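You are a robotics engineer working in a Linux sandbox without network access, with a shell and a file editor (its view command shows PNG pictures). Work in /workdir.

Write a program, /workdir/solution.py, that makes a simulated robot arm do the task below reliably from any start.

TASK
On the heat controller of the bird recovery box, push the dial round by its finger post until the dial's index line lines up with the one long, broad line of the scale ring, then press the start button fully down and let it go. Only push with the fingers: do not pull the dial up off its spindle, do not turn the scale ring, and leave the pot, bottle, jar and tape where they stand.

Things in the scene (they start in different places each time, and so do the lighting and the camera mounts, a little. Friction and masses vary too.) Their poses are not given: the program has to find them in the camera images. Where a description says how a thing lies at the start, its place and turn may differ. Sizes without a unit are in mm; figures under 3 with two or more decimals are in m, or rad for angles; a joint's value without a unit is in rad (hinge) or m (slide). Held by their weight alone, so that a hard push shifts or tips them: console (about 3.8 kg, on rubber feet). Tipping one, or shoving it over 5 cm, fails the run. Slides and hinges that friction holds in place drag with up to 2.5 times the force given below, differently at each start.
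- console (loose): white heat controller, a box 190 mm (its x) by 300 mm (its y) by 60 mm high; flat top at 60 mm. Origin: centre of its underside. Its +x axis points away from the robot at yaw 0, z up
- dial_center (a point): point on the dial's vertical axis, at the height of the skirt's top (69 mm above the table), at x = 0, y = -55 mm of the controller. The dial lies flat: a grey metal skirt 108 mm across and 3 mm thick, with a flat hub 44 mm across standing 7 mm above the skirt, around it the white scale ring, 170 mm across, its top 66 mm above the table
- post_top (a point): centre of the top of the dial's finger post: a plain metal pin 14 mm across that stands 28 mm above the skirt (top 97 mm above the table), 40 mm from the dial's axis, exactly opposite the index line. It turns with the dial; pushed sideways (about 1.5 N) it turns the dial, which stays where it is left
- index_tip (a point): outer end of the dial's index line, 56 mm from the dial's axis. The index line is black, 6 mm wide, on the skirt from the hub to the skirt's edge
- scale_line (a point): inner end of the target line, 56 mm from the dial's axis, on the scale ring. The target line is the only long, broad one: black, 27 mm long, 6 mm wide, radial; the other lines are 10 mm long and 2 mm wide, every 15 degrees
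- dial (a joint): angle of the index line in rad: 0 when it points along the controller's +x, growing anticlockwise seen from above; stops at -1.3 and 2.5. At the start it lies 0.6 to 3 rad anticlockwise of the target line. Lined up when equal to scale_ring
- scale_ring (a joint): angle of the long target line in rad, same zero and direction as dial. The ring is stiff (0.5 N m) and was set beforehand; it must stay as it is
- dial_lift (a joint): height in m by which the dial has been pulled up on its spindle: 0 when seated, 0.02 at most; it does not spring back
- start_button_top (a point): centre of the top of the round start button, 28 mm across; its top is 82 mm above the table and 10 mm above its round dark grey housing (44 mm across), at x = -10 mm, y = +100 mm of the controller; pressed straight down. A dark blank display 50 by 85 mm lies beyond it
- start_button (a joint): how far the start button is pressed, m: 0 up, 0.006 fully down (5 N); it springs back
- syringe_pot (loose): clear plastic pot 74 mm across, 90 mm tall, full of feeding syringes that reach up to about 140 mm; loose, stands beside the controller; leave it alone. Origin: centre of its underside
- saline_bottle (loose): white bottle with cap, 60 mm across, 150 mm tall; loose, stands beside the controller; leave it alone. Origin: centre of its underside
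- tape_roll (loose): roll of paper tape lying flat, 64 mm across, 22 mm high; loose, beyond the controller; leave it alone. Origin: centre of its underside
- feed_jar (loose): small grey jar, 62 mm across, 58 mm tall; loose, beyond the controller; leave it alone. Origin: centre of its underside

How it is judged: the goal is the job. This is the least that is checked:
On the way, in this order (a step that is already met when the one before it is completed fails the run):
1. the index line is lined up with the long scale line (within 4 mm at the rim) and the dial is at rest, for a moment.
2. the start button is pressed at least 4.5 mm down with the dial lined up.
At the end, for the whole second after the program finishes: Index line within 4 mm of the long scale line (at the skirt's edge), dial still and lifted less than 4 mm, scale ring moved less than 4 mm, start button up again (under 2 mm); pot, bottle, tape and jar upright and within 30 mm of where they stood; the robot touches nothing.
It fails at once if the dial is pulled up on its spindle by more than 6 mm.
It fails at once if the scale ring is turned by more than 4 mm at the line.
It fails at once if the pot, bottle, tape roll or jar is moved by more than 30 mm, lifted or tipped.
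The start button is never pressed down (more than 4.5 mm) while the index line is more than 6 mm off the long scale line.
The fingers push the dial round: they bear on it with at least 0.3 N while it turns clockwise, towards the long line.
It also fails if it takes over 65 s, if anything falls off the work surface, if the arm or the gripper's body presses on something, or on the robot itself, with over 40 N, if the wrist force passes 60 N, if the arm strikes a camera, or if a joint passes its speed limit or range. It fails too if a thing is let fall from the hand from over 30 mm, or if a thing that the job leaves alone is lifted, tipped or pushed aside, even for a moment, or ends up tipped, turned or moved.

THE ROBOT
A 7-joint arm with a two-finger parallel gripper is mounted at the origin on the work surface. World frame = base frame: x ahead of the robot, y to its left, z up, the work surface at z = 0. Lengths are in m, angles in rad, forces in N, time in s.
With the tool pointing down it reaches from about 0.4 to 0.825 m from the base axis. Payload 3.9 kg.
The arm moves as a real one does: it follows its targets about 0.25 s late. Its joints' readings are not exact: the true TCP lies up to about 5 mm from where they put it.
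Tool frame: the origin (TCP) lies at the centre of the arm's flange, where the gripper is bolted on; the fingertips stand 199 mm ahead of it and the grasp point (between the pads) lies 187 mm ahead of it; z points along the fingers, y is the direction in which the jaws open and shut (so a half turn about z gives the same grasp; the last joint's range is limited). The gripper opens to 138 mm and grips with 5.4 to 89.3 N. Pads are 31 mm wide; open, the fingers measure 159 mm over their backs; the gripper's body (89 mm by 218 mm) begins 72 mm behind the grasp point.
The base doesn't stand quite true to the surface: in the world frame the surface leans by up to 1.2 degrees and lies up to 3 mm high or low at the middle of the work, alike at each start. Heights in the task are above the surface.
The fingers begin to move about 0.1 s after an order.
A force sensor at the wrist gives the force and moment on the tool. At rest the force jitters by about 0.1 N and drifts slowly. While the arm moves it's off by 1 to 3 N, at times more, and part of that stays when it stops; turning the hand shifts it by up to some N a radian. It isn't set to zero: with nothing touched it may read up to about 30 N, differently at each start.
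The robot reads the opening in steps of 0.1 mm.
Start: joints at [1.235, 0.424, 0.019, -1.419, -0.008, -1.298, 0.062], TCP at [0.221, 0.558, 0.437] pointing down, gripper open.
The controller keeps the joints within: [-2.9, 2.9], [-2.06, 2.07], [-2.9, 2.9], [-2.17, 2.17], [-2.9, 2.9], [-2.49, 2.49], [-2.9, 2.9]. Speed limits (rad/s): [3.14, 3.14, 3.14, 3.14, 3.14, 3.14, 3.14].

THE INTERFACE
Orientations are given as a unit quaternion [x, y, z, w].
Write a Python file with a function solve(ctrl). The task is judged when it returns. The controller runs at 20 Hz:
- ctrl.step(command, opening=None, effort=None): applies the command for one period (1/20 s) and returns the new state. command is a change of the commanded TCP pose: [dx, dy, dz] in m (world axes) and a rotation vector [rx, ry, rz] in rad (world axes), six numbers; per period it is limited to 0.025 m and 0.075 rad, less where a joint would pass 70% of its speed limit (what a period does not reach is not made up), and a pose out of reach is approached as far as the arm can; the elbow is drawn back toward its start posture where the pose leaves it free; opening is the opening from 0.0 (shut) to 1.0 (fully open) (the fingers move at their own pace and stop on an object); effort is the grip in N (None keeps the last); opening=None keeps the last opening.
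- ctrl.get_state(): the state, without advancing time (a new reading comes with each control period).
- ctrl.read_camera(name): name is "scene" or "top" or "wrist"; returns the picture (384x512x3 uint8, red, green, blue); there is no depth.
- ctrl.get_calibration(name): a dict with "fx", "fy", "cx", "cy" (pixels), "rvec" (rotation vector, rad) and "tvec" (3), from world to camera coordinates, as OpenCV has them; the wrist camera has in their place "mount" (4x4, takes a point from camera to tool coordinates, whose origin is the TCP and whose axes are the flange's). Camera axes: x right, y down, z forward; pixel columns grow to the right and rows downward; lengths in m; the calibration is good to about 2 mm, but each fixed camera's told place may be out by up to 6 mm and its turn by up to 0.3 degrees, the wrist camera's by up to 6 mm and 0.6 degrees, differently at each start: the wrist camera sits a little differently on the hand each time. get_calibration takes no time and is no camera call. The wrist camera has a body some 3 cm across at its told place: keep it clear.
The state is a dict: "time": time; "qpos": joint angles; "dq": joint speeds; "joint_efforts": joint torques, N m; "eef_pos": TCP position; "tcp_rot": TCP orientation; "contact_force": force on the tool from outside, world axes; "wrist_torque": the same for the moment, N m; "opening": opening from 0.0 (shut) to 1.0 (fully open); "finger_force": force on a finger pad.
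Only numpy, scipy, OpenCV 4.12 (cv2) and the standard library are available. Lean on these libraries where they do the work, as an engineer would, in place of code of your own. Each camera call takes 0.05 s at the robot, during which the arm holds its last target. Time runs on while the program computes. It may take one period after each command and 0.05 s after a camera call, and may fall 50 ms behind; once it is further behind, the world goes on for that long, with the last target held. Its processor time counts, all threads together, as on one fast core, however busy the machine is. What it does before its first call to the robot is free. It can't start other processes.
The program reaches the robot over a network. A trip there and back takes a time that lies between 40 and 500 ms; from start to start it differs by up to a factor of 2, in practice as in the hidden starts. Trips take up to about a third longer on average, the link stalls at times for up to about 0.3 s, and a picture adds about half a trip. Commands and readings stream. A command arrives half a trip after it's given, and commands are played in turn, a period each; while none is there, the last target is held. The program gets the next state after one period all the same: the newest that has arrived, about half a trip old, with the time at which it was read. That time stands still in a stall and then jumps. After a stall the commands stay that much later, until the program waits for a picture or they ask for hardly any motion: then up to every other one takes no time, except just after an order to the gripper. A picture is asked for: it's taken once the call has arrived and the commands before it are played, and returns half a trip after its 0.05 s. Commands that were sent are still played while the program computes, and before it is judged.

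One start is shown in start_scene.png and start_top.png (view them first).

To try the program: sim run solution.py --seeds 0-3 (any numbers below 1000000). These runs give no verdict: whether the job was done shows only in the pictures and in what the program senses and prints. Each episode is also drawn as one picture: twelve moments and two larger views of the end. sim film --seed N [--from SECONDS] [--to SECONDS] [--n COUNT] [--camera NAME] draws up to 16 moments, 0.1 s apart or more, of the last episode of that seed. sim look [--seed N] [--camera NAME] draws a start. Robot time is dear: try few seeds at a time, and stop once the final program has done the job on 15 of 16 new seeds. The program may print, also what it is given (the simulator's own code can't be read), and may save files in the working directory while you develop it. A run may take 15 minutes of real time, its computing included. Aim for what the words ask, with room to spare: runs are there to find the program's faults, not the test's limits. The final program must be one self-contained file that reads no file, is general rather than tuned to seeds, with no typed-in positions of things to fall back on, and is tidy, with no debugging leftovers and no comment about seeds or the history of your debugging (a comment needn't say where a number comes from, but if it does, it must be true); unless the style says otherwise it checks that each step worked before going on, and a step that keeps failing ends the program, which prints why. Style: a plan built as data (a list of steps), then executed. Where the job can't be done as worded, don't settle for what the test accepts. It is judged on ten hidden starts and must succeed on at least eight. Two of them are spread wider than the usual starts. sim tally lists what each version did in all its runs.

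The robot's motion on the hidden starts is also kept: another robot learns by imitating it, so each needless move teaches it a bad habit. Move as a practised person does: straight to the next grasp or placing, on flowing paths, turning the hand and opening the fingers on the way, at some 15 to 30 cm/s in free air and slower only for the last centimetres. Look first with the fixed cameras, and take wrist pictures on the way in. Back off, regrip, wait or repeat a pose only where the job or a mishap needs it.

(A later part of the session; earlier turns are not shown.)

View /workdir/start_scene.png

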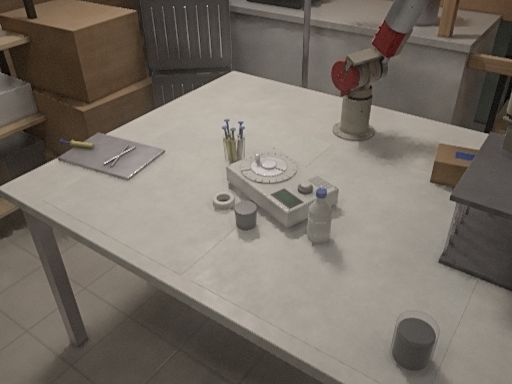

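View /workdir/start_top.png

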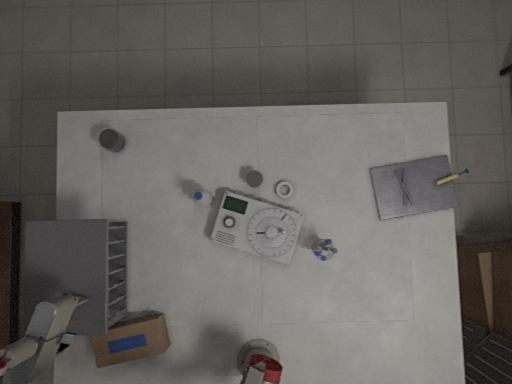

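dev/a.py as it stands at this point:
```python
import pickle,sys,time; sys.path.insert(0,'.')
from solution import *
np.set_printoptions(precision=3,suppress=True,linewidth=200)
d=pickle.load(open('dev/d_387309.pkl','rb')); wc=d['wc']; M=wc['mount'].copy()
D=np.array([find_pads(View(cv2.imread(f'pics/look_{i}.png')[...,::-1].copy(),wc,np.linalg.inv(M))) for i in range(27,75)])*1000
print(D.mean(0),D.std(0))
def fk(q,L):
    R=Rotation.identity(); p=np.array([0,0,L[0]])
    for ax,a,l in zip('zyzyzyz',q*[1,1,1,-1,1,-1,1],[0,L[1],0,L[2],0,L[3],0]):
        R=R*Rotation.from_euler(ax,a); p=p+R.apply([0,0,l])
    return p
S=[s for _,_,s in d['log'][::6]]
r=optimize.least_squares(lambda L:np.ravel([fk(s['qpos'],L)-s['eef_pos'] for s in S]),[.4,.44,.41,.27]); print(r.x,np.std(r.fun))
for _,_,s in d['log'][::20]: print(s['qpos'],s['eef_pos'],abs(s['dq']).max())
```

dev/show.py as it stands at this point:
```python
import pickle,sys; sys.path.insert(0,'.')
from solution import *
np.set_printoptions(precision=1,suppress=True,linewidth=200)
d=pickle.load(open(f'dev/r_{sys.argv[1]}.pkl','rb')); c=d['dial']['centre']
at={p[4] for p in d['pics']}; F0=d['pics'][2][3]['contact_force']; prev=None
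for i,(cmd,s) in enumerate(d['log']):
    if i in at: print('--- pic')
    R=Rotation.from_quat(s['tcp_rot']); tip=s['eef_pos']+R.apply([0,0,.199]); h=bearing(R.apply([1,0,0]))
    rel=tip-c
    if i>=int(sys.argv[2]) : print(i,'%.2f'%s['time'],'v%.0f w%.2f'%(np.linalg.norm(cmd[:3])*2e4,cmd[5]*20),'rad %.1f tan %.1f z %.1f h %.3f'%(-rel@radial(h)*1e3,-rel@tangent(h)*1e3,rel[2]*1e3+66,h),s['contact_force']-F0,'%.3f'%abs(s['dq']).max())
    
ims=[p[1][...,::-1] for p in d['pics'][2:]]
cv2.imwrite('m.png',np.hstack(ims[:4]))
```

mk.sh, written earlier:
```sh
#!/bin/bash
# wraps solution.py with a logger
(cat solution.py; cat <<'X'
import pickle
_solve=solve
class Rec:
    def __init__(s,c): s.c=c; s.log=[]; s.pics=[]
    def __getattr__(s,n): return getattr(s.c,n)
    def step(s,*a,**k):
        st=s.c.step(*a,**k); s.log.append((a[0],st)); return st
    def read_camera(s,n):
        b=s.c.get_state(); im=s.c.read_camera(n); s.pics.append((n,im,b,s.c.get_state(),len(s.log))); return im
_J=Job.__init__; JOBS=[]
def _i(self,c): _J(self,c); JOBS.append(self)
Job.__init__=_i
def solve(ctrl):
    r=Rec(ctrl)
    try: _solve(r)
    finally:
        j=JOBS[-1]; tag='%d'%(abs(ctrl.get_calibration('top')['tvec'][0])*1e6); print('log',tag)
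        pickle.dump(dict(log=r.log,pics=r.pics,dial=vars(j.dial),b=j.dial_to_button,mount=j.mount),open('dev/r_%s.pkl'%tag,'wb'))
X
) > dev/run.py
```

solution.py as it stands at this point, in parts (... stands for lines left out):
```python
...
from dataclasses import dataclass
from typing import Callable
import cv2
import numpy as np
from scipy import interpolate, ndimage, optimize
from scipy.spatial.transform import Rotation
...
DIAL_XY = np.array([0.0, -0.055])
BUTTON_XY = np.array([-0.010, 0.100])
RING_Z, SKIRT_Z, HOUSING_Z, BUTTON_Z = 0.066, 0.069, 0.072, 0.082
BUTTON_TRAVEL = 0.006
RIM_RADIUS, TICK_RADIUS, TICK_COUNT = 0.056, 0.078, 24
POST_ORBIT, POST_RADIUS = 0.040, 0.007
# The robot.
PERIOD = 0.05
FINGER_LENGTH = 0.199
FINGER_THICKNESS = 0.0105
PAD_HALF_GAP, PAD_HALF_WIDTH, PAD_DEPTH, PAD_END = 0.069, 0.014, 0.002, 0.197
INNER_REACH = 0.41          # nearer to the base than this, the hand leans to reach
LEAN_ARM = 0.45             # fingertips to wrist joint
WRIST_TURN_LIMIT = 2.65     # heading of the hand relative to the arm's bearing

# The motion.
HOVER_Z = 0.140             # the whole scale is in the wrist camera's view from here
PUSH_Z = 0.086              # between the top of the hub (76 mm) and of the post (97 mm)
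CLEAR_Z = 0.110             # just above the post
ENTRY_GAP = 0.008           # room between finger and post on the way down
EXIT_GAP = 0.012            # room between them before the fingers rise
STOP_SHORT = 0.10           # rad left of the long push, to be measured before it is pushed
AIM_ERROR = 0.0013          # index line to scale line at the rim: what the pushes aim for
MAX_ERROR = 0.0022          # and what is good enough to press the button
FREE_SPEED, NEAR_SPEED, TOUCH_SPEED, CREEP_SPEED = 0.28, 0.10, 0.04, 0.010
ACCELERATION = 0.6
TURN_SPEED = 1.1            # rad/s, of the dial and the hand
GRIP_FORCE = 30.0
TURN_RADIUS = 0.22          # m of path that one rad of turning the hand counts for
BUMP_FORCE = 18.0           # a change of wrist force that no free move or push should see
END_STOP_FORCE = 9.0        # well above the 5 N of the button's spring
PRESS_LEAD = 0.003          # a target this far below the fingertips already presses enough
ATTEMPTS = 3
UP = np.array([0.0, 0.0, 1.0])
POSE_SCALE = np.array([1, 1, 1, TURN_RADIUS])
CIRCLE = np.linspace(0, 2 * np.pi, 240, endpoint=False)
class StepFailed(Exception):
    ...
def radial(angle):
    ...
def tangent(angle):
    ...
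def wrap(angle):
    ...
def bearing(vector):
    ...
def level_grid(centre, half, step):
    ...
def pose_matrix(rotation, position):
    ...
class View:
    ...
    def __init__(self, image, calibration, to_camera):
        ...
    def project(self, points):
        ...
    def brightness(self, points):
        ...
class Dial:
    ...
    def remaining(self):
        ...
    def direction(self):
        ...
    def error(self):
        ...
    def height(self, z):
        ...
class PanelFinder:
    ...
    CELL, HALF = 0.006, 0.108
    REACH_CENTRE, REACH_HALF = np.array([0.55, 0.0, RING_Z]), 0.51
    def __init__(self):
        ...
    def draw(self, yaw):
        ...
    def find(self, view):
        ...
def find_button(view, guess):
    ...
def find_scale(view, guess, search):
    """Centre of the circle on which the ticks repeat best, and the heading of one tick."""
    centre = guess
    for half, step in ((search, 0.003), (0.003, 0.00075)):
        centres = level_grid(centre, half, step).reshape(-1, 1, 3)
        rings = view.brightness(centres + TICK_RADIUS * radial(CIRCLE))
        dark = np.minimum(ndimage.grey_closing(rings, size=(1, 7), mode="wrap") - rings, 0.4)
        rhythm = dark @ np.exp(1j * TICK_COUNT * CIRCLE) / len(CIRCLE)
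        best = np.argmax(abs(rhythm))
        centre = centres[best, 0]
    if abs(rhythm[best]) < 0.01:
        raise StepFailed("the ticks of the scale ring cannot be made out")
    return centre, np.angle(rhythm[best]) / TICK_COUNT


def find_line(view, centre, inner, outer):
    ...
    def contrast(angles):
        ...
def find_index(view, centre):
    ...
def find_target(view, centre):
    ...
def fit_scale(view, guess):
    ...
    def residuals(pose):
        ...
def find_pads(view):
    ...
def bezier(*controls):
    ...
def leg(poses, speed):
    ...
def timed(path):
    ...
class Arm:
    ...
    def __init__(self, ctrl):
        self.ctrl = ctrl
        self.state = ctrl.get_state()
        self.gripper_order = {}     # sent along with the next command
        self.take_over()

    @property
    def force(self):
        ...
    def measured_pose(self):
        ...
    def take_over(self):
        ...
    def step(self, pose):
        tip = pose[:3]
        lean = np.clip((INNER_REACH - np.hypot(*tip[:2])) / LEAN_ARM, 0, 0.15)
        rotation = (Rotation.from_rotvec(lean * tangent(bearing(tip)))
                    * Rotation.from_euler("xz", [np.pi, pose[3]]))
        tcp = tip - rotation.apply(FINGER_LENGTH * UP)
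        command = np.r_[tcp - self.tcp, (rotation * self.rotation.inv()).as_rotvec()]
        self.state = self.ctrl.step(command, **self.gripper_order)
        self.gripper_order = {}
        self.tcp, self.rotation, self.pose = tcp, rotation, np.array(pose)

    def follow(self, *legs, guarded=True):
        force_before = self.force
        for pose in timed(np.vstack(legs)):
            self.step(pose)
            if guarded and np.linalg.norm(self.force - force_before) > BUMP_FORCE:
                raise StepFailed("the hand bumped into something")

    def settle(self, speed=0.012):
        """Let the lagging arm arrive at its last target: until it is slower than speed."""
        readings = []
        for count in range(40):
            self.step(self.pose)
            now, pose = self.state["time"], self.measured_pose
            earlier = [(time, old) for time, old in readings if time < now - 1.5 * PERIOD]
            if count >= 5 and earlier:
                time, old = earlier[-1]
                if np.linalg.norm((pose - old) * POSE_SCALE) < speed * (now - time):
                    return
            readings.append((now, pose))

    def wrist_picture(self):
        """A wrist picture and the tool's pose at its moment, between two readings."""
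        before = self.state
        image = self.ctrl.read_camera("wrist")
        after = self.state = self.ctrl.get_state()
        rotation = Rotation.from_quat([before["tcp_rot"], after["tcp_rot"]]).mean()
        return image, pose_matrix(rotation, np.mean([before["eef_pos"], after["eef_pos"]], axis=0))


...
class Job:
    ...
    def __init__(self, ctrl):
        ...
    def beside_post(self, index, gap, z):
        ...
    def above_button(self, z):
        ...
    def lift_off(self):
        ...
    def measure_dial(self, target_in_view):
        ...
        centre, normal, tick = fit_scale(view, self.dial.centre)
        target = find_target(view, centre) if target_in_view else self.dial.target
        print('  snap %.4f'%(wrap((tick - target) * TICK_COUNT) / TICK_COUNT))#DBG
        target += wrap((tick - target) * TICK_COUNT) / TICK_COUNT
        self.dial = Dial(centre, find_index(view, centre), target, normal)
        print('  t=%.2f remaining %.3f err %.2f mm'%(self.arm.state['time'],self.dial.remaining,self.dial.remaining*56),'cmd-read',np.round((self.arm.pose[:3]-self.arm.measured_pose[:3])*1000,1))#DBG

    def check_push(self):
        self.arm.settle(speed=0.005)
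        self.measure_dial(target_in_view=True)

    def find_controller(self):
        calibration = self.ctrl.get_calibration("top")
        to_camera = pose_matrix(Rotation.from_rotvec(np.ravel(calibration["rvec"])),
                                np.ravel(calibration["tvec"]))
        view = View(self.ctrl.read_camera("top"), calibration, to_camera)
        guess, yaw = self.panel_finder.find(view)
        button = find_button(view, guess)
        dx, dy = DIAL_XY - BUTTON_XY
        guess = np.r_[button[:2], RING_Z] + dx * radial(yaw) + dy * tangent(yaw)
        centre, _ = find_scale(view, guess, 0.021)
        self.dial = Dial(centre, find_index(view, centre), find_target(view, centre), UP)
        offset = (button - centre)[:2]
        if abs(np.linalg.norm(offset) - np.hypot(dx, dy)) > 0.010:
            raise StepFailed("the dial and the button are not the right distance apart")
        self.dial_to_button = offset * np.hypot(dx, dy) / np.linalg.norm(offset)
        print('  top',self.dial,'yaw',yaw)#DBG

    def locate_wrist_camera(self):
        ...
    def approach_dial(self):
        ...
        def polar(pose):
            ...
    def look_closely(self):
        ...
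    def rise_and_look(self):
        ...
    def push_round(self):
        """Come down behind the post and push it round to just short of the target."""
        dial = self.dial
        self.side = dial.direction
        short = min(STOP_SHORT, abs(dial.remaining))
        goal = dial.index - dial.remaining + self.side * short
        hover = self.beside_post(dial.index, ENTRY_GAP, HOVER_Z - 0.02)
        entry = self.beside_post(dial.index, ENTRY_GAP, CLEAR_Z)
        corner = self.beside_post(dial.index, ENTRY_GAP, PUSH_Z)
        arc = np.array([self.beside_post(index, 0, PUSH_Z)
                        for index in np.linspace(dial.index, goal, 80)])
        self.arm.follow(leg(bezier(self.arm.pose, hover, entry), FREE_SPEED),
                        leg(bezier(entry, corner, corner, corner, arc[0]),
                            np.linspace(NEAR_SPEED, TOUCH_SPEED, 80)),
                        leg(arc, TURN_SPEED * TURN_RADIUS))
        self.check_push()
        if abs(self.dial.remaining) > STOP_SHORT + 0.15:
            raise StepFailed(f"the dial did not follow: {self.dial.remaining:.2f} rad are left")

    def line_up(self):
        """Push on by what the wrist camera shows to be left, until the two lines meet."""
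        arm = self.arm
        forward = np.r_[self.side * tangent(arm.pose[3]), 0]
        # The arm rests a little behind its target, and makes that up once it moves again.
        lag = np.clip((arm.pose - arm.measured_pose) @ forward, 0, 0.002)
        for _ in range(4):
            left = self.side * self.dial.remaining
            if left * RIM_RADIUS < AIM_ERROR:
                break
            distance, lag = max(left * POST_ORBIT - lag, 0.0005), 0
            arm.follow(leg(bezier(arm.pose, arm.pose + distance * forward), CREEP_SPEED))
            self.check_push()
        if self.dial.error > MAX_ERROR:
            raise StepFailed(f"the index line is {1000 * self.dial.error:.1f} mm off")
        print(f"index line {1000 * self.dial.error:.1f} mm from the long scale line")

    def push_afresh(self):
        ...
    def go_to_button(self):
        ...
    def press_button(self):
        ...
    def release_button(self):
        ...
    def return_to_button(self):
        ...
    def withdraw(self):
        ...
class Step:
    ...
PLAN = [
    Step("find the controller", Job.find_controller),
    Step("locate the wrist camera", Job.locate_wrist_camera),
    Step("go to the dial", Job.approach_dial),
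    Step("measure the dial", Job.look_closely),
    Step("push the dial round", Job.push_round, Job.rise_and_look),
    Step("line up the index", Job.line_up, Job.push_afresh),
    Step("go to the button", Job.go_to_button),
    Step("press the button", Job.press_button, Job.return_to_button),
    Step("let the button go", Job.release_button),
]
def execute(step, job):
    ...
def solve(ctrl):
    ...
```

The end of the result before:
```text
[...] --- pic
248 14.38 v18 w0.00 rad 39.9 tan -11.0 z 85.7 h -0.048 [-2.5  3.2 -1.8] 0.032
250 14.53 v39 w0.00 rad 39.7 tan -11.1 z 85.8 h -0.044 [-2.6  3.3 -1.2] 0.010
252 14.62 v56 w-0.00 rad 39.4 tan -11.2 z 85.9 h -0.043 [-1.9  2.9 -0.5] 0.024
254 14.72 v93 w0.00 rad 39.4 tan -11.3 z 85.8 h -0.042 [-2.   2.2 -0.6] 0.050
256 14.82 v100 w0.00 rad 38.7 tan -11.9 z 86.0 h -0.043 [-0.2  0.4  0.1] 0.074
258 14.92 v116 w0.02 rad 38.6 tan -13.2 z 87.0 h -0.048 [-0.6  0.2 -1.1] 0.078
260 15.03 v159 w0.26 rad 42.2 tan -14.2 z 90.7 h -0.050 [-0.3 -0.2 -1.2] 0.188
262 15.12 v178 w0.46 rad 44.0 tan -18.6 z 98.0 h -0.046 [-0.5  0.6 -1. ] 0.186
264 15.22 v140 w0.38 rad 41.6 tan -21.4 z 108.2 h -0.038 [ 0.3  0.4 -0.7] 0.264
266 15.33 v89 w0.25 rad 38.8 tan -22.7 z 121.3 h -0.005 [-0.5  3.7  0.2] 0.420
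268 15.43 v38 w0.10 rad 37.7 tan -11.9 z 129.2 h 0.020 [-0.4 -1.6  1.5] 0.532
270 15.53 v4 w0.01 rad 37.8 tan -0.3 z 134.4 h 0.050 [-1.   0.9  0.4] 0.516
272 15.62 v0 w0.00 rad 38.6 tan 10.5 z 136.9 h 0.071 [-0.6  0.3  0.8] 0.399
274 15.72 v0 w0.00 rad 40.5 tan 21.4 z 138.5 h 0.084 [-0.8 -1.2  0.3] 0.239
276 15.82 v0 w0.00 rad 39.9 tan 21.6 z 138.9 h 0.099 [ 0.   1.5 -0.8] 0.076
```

```bash
cd /workdir; python3 - <<'E'
s=open('solution.py').read()
def rep(a,b,n=1):
    global s
    assert s.count(a)==n,(a,s.count(a)); s=s.replace(a,b)
def between(a,b,new):
    global s
    i=s.index(a); j=s.index(b,i); s=s[:i]+new+s[j:]
rep("STOP_SHORT = 0.10","STOP_SHORT = 0.13")
rep("        self.take_over()\n\n    @property\n    def force","        self.trail = []             # measured poses, one a period\n        self.take_over()\n\n    @property\n    def force")
rep("        self.gripper_order = {}\n","        self.gripper_order = {}\n        self.trail.append(self.measured_pose)\n")
rep("    def wrist_picture",'''    def creep_to(self, goal, forward):
        """Move the measured fingertips up to goal, leaning on a little if the arm sticks."""
        self.follow(leg(bezier(self.pose, goal), CREEP_SPEED))
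        for count in range(50):
            if (goal - self.measured_pose) @ forward < 0.0006:
                break
            self.step(self.pose + (count >= 10) * CREEP_SPEED / 4 * PERIOD * forward)
        self.step(goal)

    def wrist_picture''')
between("    def settle(","        readings = []",'''    def settle(self, speed=0.012, periods=6):
        """Let the lagging arm arrive: hold for some periods, and until it is slower than speed."""
''')
rep("for count in range(40):","for count in range(1, 40):")
rep("count >= 5 and earlier","count >= periods and earlier")
between("    def check_push","    def find_controller","")
rep('''                        leg(arc, TURN_SPEED * TURN_RADIUS))
        self.check_push()
''','''                        leg(arc, TURN_SPEED * TURN_RADIUS))
        self.arm.trail.clear()
        self.arm.settle(speed=0.005)
        self.measure_dial(target_in_view=True)
''')
between("        # The arm rests a little","        if self.dial.error > MAX",'''        for _ in range(4):
            left = self.side * self.dial.remaining
            if left * RIM_RADIUS < AIM_ERROR:
                break
            # The post stands where the fingers have got furthest.
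            furthest = np.max((np.array(arm.trail) - arm.pose) @ forward)
            arm.creep_to(arm.pose + (furthest + left * POST_ORBIT) * forward, forward)
            arm.settle(speed=0.005, periods=3)
            self.measure_dial(target_in_view=True)
''')
open('solution.py','w').write(s)
E
dev/mk.sh; sim run dev/run.py --seeds 13,11,24 | grep -v -e snap -e pads -e 'top Dial'
sed 's/goal = dial.index - dial.remaining + self.side \* short/goal = dial.index - dial.remaining + self.side * (short if self.side<0 else -0.13)/; s/^WRIST_TURN_LIMIT = 2.65/WRIST_TURN_LIMIT = 1.7/' dev/run.py > dev/over.py; sim run dev/over.py --seeds 22| grep -v -e snap -e pads -e 'top Dial'
```

```text
seed 13: ran (17.52 s, 0.2 s of it while the program computed)
  peaks (forces smoothed over 0.04 s; joint_speed as a share of its limit): {'wrist_N': 19.94, 'joint_speed': 0.38}
  printed:
      fit 21 [594.7  82.8  67.3] [-1.  14.   7.8] 0.14
      t=4.66 remaining 2.840 err 159.06 mm cmd-read [-6.7 -0.7 -0.6]
      fit 18 [595.2  83.6  67.4] [-12.7  15.9  -6.2] 0.16
      t=9.79 remaining 0.112 err 6.27 mm cmd-read [-1.5  1.1 -0.7]
      fit 17 [595.1  83.5  67.3] [-14.2  15.3   4.3] 0.13
      t=11.59 remaining -0.000 err -0.02 mm cmd-read [-0.8  1.4 -0.3]
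    index line 0.0 mm from the long scale line
       14.48 cmd -3.3 tip 0.3 F 9.9
    button down on its end stop, with 10 N
    done
    log 6225
seed 11: ran (17.08 s, 0.23 s of it while the program computed)
  peaks (forces smoothed over 0.04 s; joint_speed as a share of its limit): {'wrist_N': 16.6, 'joint_speed': 0.35}
  printed:
      fit 22 [ 522.8 -118.6   69.9] [-5.5  5.9 -6.6] 0.16
      t=5.48 remaining 2.718 err 152.18 mm cmd-read [-7.   1.2 -0.1]
      fit 19 [ 522.3 -117.3   69.4] [-11.2  22.8  -4.8] 0.16
      t=10.09 remaining 0.153 err 8.56 mm cmd-read [ 0.3 -0.5 -0.3]
      fit 18 [ 522.3 -117.4   69.5] [-9.7 22.9  5.3] 0.12
      t=11.50 remaining 0.011 err 0.61 mm cmd-read [ 0.3 -0.  -0.5]
    index line 0.6 mm from the long scale line
       14.20 cmd -2.6 tip 0.6 F 9.1
    button down on its end stop, with 9 N
    done
    log 12661
seed 24: ran (15.9 s, 0.2 s of it while the program computed)
  peaks (forces smoothed over 0.04 s; joint_speed as a share of its limit): {'wrist_N': 15.99, 'joint_speed': 0.33}
  printed:
      fit 21 [577.6  -3.3  68.9] [-3.7 19.2  6. ] 0.12
      t=4.72 remaining 1.779 err 99.63 mm cmd-read [-7.3  1.2 -0.6]
      fit 11 [579.   -2.9  68.6] [-3.   8.5 -1.9] 0.12
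      t=8.43 remaining 0.154 err 8.61 mm cmd-read [ 0.4  0.4 -0.1]
      fit 16 [579.   -3.   68.5] [-2.5 10.7  8. ] 0.14
      t=10.08 remaining 0.009 err 0.52 mm cmd-read [0.7 0.3 0.1]
    index line 0.5 mm from the long scale line
       13.18 cmd -5.4 tip -1.8 F 10.0
    button down on its end stop, with 10 N
    done
    log 5846
seed 11 drawn, picture: /workdir/pics/film_16_11.png
seed 13 drawn, picture: /workdir/pics/film_16_13.png
seed 24 drawn, picture: /workdir/pics/film_16_24.png
3 run
seed 22: ran (21.06 s, 0.2 s of it while the program computed)
  peaks (forces smoothed over 0.04 s; joint_speed as a share of its limit): {'wrist_N': 20.25, 'joint_speed': 0.33}
  printed:
      fit 21 [535.2 -43.8  69.2] [-5.4 15.9 -4.9] 0.13
      t=5.01 remaining 2.344 err 131.25 mm cmd-read [-7.1  1.3 -0.4]
      fit 16 [536.2 -42.2  69.1] [-6.3 11.7 -1.6] 0.11
      t=9.07 remaining -0.104 err -5.81 mm cmd-read [ 0.8  0.1 -0.2]
    line up the index: the index line is 5.8 mm off
      fit 18 [536.7 -42.2  69.3] [-8.7 12.5 -1. ] 0.12
      t=10.82 remaining -0.102 err -5.72 mm cmd-read [ 0.1  0.9 -0.6]
      fit 19 [536.4 -42.4  69.2] [-7.2 10.4 -4.7] 0.19
      t=12.35 remaining -0.104 err -5.84 mm cmd-read [ 0.1 -1.   0.7]
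      fit 19 [536.4 -42.4  69.2] [-6.9 11.8  4.3] 0.23
      t=14.28 remaining -0.033 err -1.88 mm cmd-read [0.3 0.3 0.3]
      fit 18 [536.3 -42.4  69.2] [-8.3 10.5  6.3] 0.19
      t=15.89 remaining 0.001 err 0.06 mm cmd-read [ 0.  -0.1  0.5]
    index line 0.1 mm from the long scale line
       18.28 cmd -3.4 tip -0.1 F 10.4
    button down on its end stop, with 10 N
    done
    log 14118
seed 22 drawn, picture: /workdir/pics/film_17_22.png
1 run
```

```bash
cd /workdir; for s in $(seq 100 159); do sim look --seed $s --camera top >/dev/null; done
cat > dev/a.py <<'E'
import pickle,sys,time,glob; sys.path.insert(0,'.')
import solution; from solution import *
d=pickle.load(open('dev/d_387309.pkl','rb')); c=d['cal']
F=PanelFinder(); tiles=[]; out=[]
fs=sorted(glob.glob('pics/look_*.png'),key=lambda f:int(f[10:-4]))[-60:]
for f in fs:
    im=cv2.imread(f); v=View(im[...,::-1].copy(),c,pose_matrix(Rotation.from_rotvec(c['rvec']),c['tvec']))
    b0,yaw=F.find(v); b=find_button(v,b0); o=DIAL_XY-BUTTON_XY
    pv=v.brightness(level_grid(F.REACH_CENTRE,F.REACH_HALF,F.CELL)); t=[t for t in F.templates if t[0]==yaw][0]
    sc=np.nan_to_num(cv2.matchTemplate(pv,t[1],cv2.TM_CCOEFF_NORMED,mask=t[2]),posinf=0).max()
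    c0=np.r_[b[:2],RING_Z]+o[0]*radial(yaw)+o[1]*tangent(yaw); cc,_=find_scale(v,c0,0.021); i,t=find_index(v,cc),find_target(v,cc)
    out.append([sc,np.linalg.norm((cc-c0)[:2]),np.linalg.norm((cc-b)[:2]),cc[0],cc[1],yaw,wrap(i-yaw),wrap(t-yaw),i-bearing(cc)])
    p=v.project(cc).astype(int); T=cv2.resize(im[p[1]-32:p[1]+32,p[0]-58:p[0]+32],None,fx=2.2,fy=2.2,interpolation=cv2.INTER_CUBIC)
    for q,col in((cc+.04*radial(i),(0,0,255)),(cc+.07*radial(t),(0,255,0)),(b,(255,0,0))): cv2.circle(T,tuple(((v.project(q)-p+[58.3,32.3])*2.2).round().astype(int)),2,col,-1)
    tiles.append(T)
np.set_printoptions(precision=3,suppress=True); print(np.min(out,0),np.max(out,0))
cv2.imwrite('m2.png',np.vstack([np.hstack(tiles[i:i+10]) for i in range(0,60,10)]))
E
python3 dev/a.py; python3 dev/show.py 5846 1000
```

View /workdir/m2.png

View /workdir/m.png

```text
--- pic
--- pic
--- pic
--- pic
Traceback (most recent call last):
  File "/workdir/dev/a.py", line 11, in <module>
    c0=np.r_[b[:2],RING_Z]+o[0]*radial(yaw)+o[1]*tangent(yaw); cc,_=find_scale(v,c0,0.021); i,t=find_index(v,cc),find_target(v,cc)
                                                                    ~~~~~~~~~~^^^^^^^^^^^^
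  File "/workdir/solution.py", line 197, in find_scale
    raise StepFailed("the ticks of the scale ring cannot be made out")
solution.StepFailed: the ticks of the scale ring cannot be made out
```

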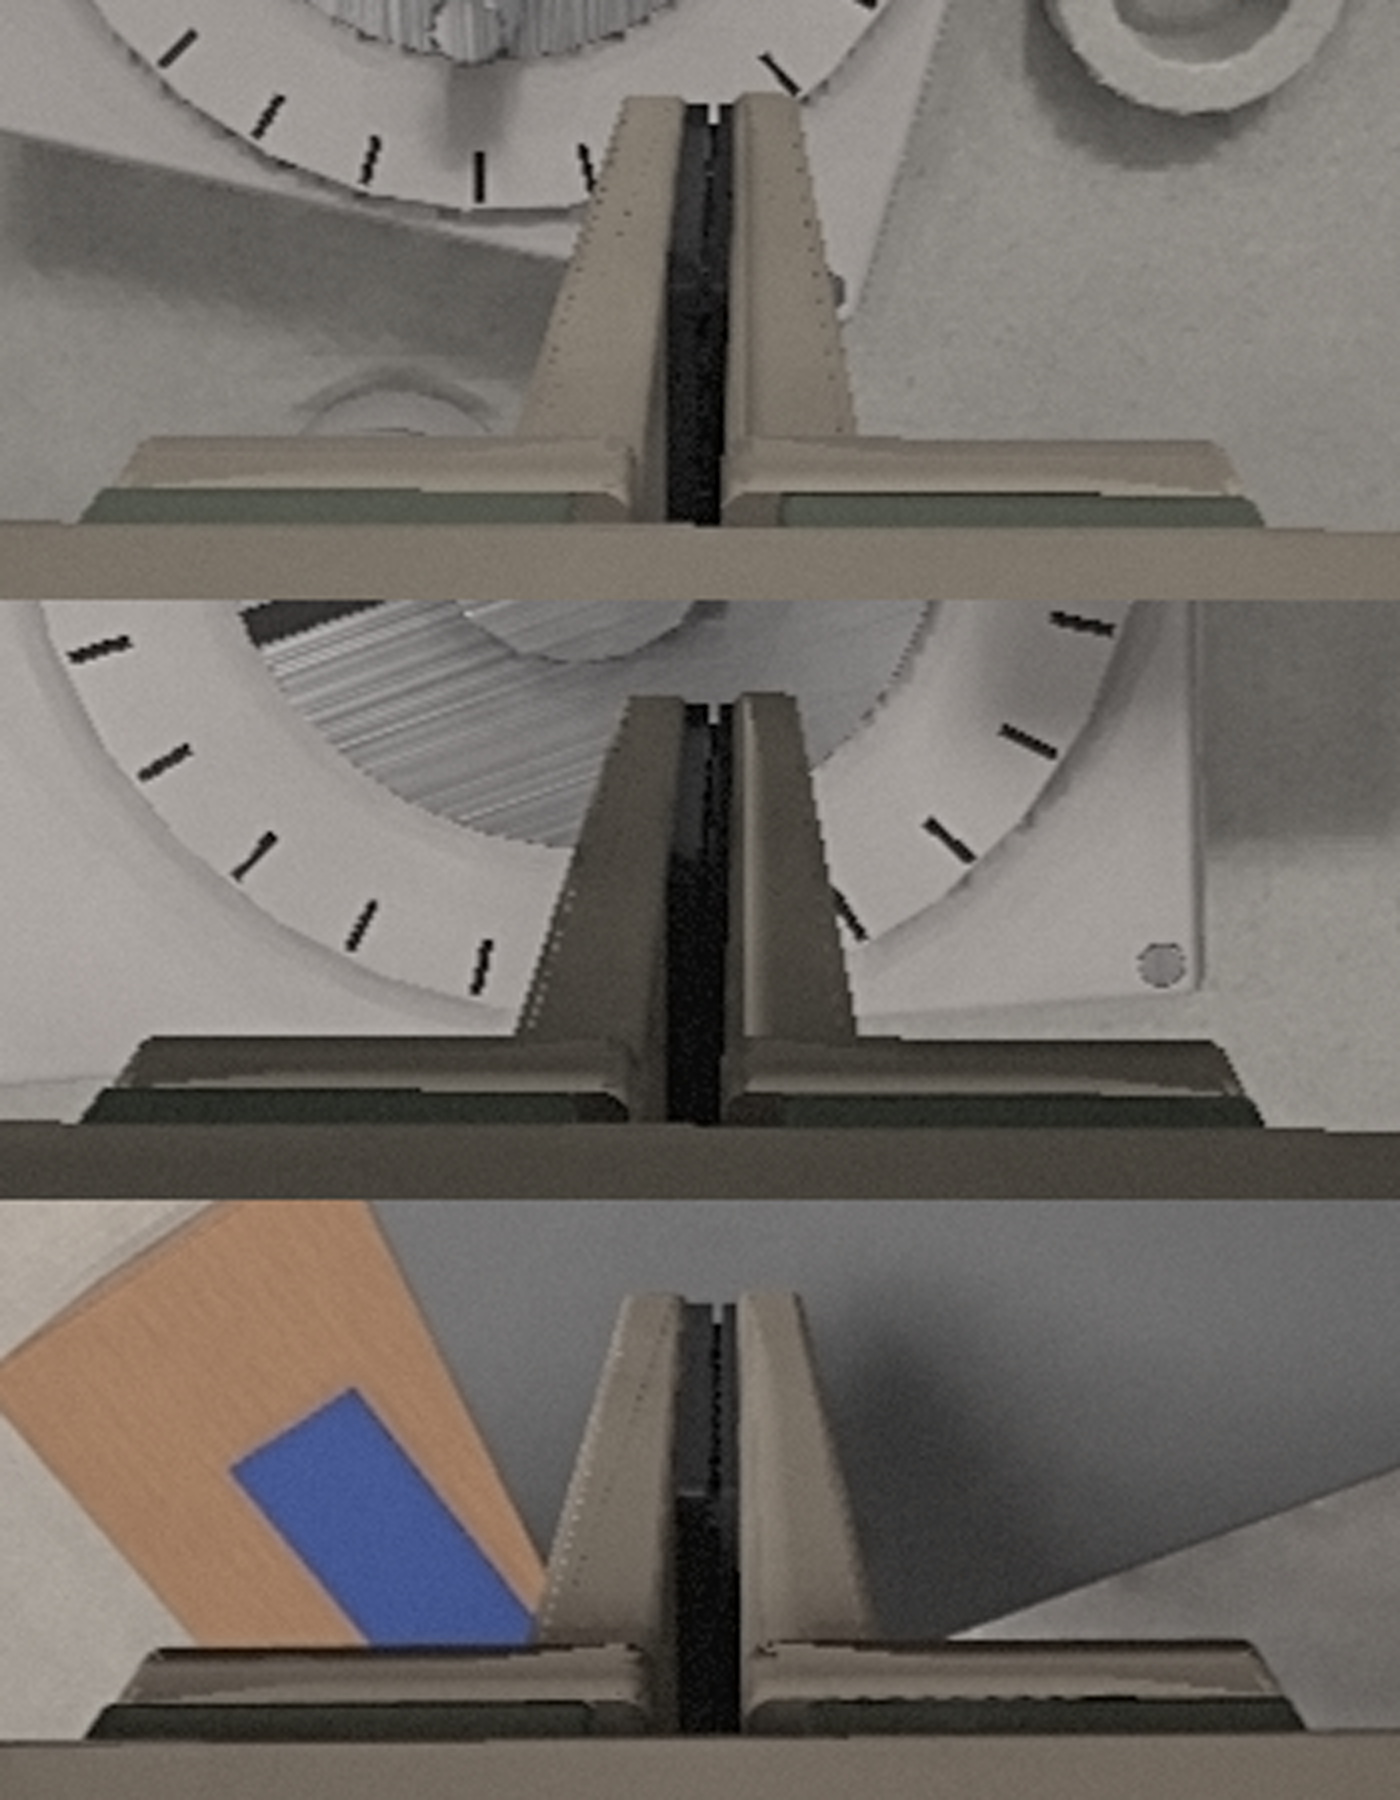

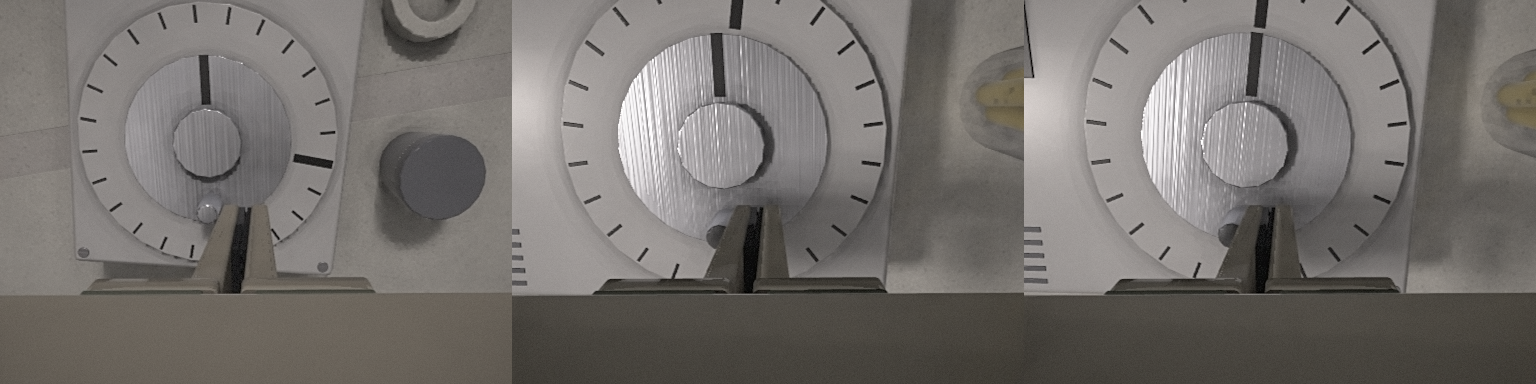

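```bash
cd /workdir; python3 - <<'E'
s=open('solution.py').read()
s=s.replace('''    if abs(rhythm[best]) < 0.01:''','''    global RH; RH=abs(rhythm[best])#DBG
    if abs(rhythm[best]) < 0.00:''')
open('solution.py','w').write(s)
s=open('dev/a.py').read()
s=s.replace("out.append([sc,","print(f,'%.2f %.4f'%(sc,solution.RH),end=' | ');out.append([sc,")
open('dev/a.py','w').write(s)
E
python3 dev/a.py
```

View /workdir/m2.png

```text
pics/look_75.png 0.92 0.0261 | pics/look_76.png 0.97 0.0330 | pics/look_77.png 0.94 0.0307 | pics/look_78.png 0.93 0.0310 | pics/look_79.png 0.94 0.0280 | pics/look_80.png 0.93 0.0331 | pics/look_81.png 0.93 0.0321 | pics/look_82.png 0.93 0.0296 | pics/look_83.png 0.95 0.0310 | pics/look_84.png 0.92 0.0278 | pics/look_85.png 0.92 0.0278 | pics/look_86.png 0.92 0.0281 | pics/look_87.png 0.92 0.0324 | pics/look_88.png 0.93 0.0271 | pics/look_89.png 0.93 0.0325 | pics/look_90.png 0.95 0.0293 | pics/look_91.png 0.94 0.0248 | pics/look_92.png 0.95 0.0298 | pics/look_93.png 0.95 0.0326 | pics/look_94.png 0.93 0.0305 | pics/look_95.png 0.93 0.0281 | pics/look_96.png 0.93 0.0286 | pics/look_97.png 0.94 0.0290 | pics/look_98.png 0.93 0.0310 | pics/look_99.png 0.92 0.0288 | pics/look_100.png 0.92 0.0312 | pics/look_101.png 0.93 0.0309 | pics/look_102.png 0.93 0.0286 | pics/look_103.png 0.95 0.0273 | pics/look_104.png 0.92 0.0282 | pics/look_105.png 0.91 0.0349 | pics/look_106.png 0.94 0.0315 | pics/look_107.png 0.93 0.0336 | pics/look_108.png 0.93 0.0276 | pics/look_109.png 0.95 0.0360 | pics/look_110.png 0.93 0.0297 | pics/look_111.png 0.94 0.0237 | pics/look_112.png 0.93 0.0342 | pics/look_113.png 0.91 0.0260 | pics/look_114.png 0.94 0.0268 | pics/look_115.png 0.95 0.0295 | pics/look_116.png 0.91 0.0313 | pics/look_117.png 0.93 0.0258 | pics/look_118.png 0.94 0.0261 | pics/look_119.png 0.94 0.0276 | pics/look_120.png 0.93 0.0275 | pics/look_121.png 0.92 0.0267 | pics/look_122.png 0.92 0.0315 | pics/look_123.png 0.95 0.0320 | pics/look_124.png 0.93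 0.0282 | pics/look_125.png 0.92 0.0282 | pics/look_126.png 0.93 0.0270 | pics/look_127.png 0.93 0.0291 | pics/look_128.png 0.94 0.0268 | pics/look_129.png 0.92 0.0306 | 
Traceback (most recent call last):
  File "/workdir/dev/a.py", line 11, in <module>
    c0=np.r_[b[:2],RING_Z]+o[0]*radial(yaw)+o[1]*tangent(yaw); cc,_=find_scale(v,c0,0.021); i,t=find_index(v,cc),find_target(v,cc)
                                                                                                ~~~~~~~~~~^^^^^^
  File "/workdir/solution.py", line 222, in find_index
    return find_line(view, centre + (SKIRT_Z - RING_Z) * UP, 0.029, 0.051)
  File "/workdir/solution.py", line 214, in find_line
    raise StepFailed("a black line of the dial cannot be made out")
solution.StepFailed: a black line of the dial cannot be made out
```

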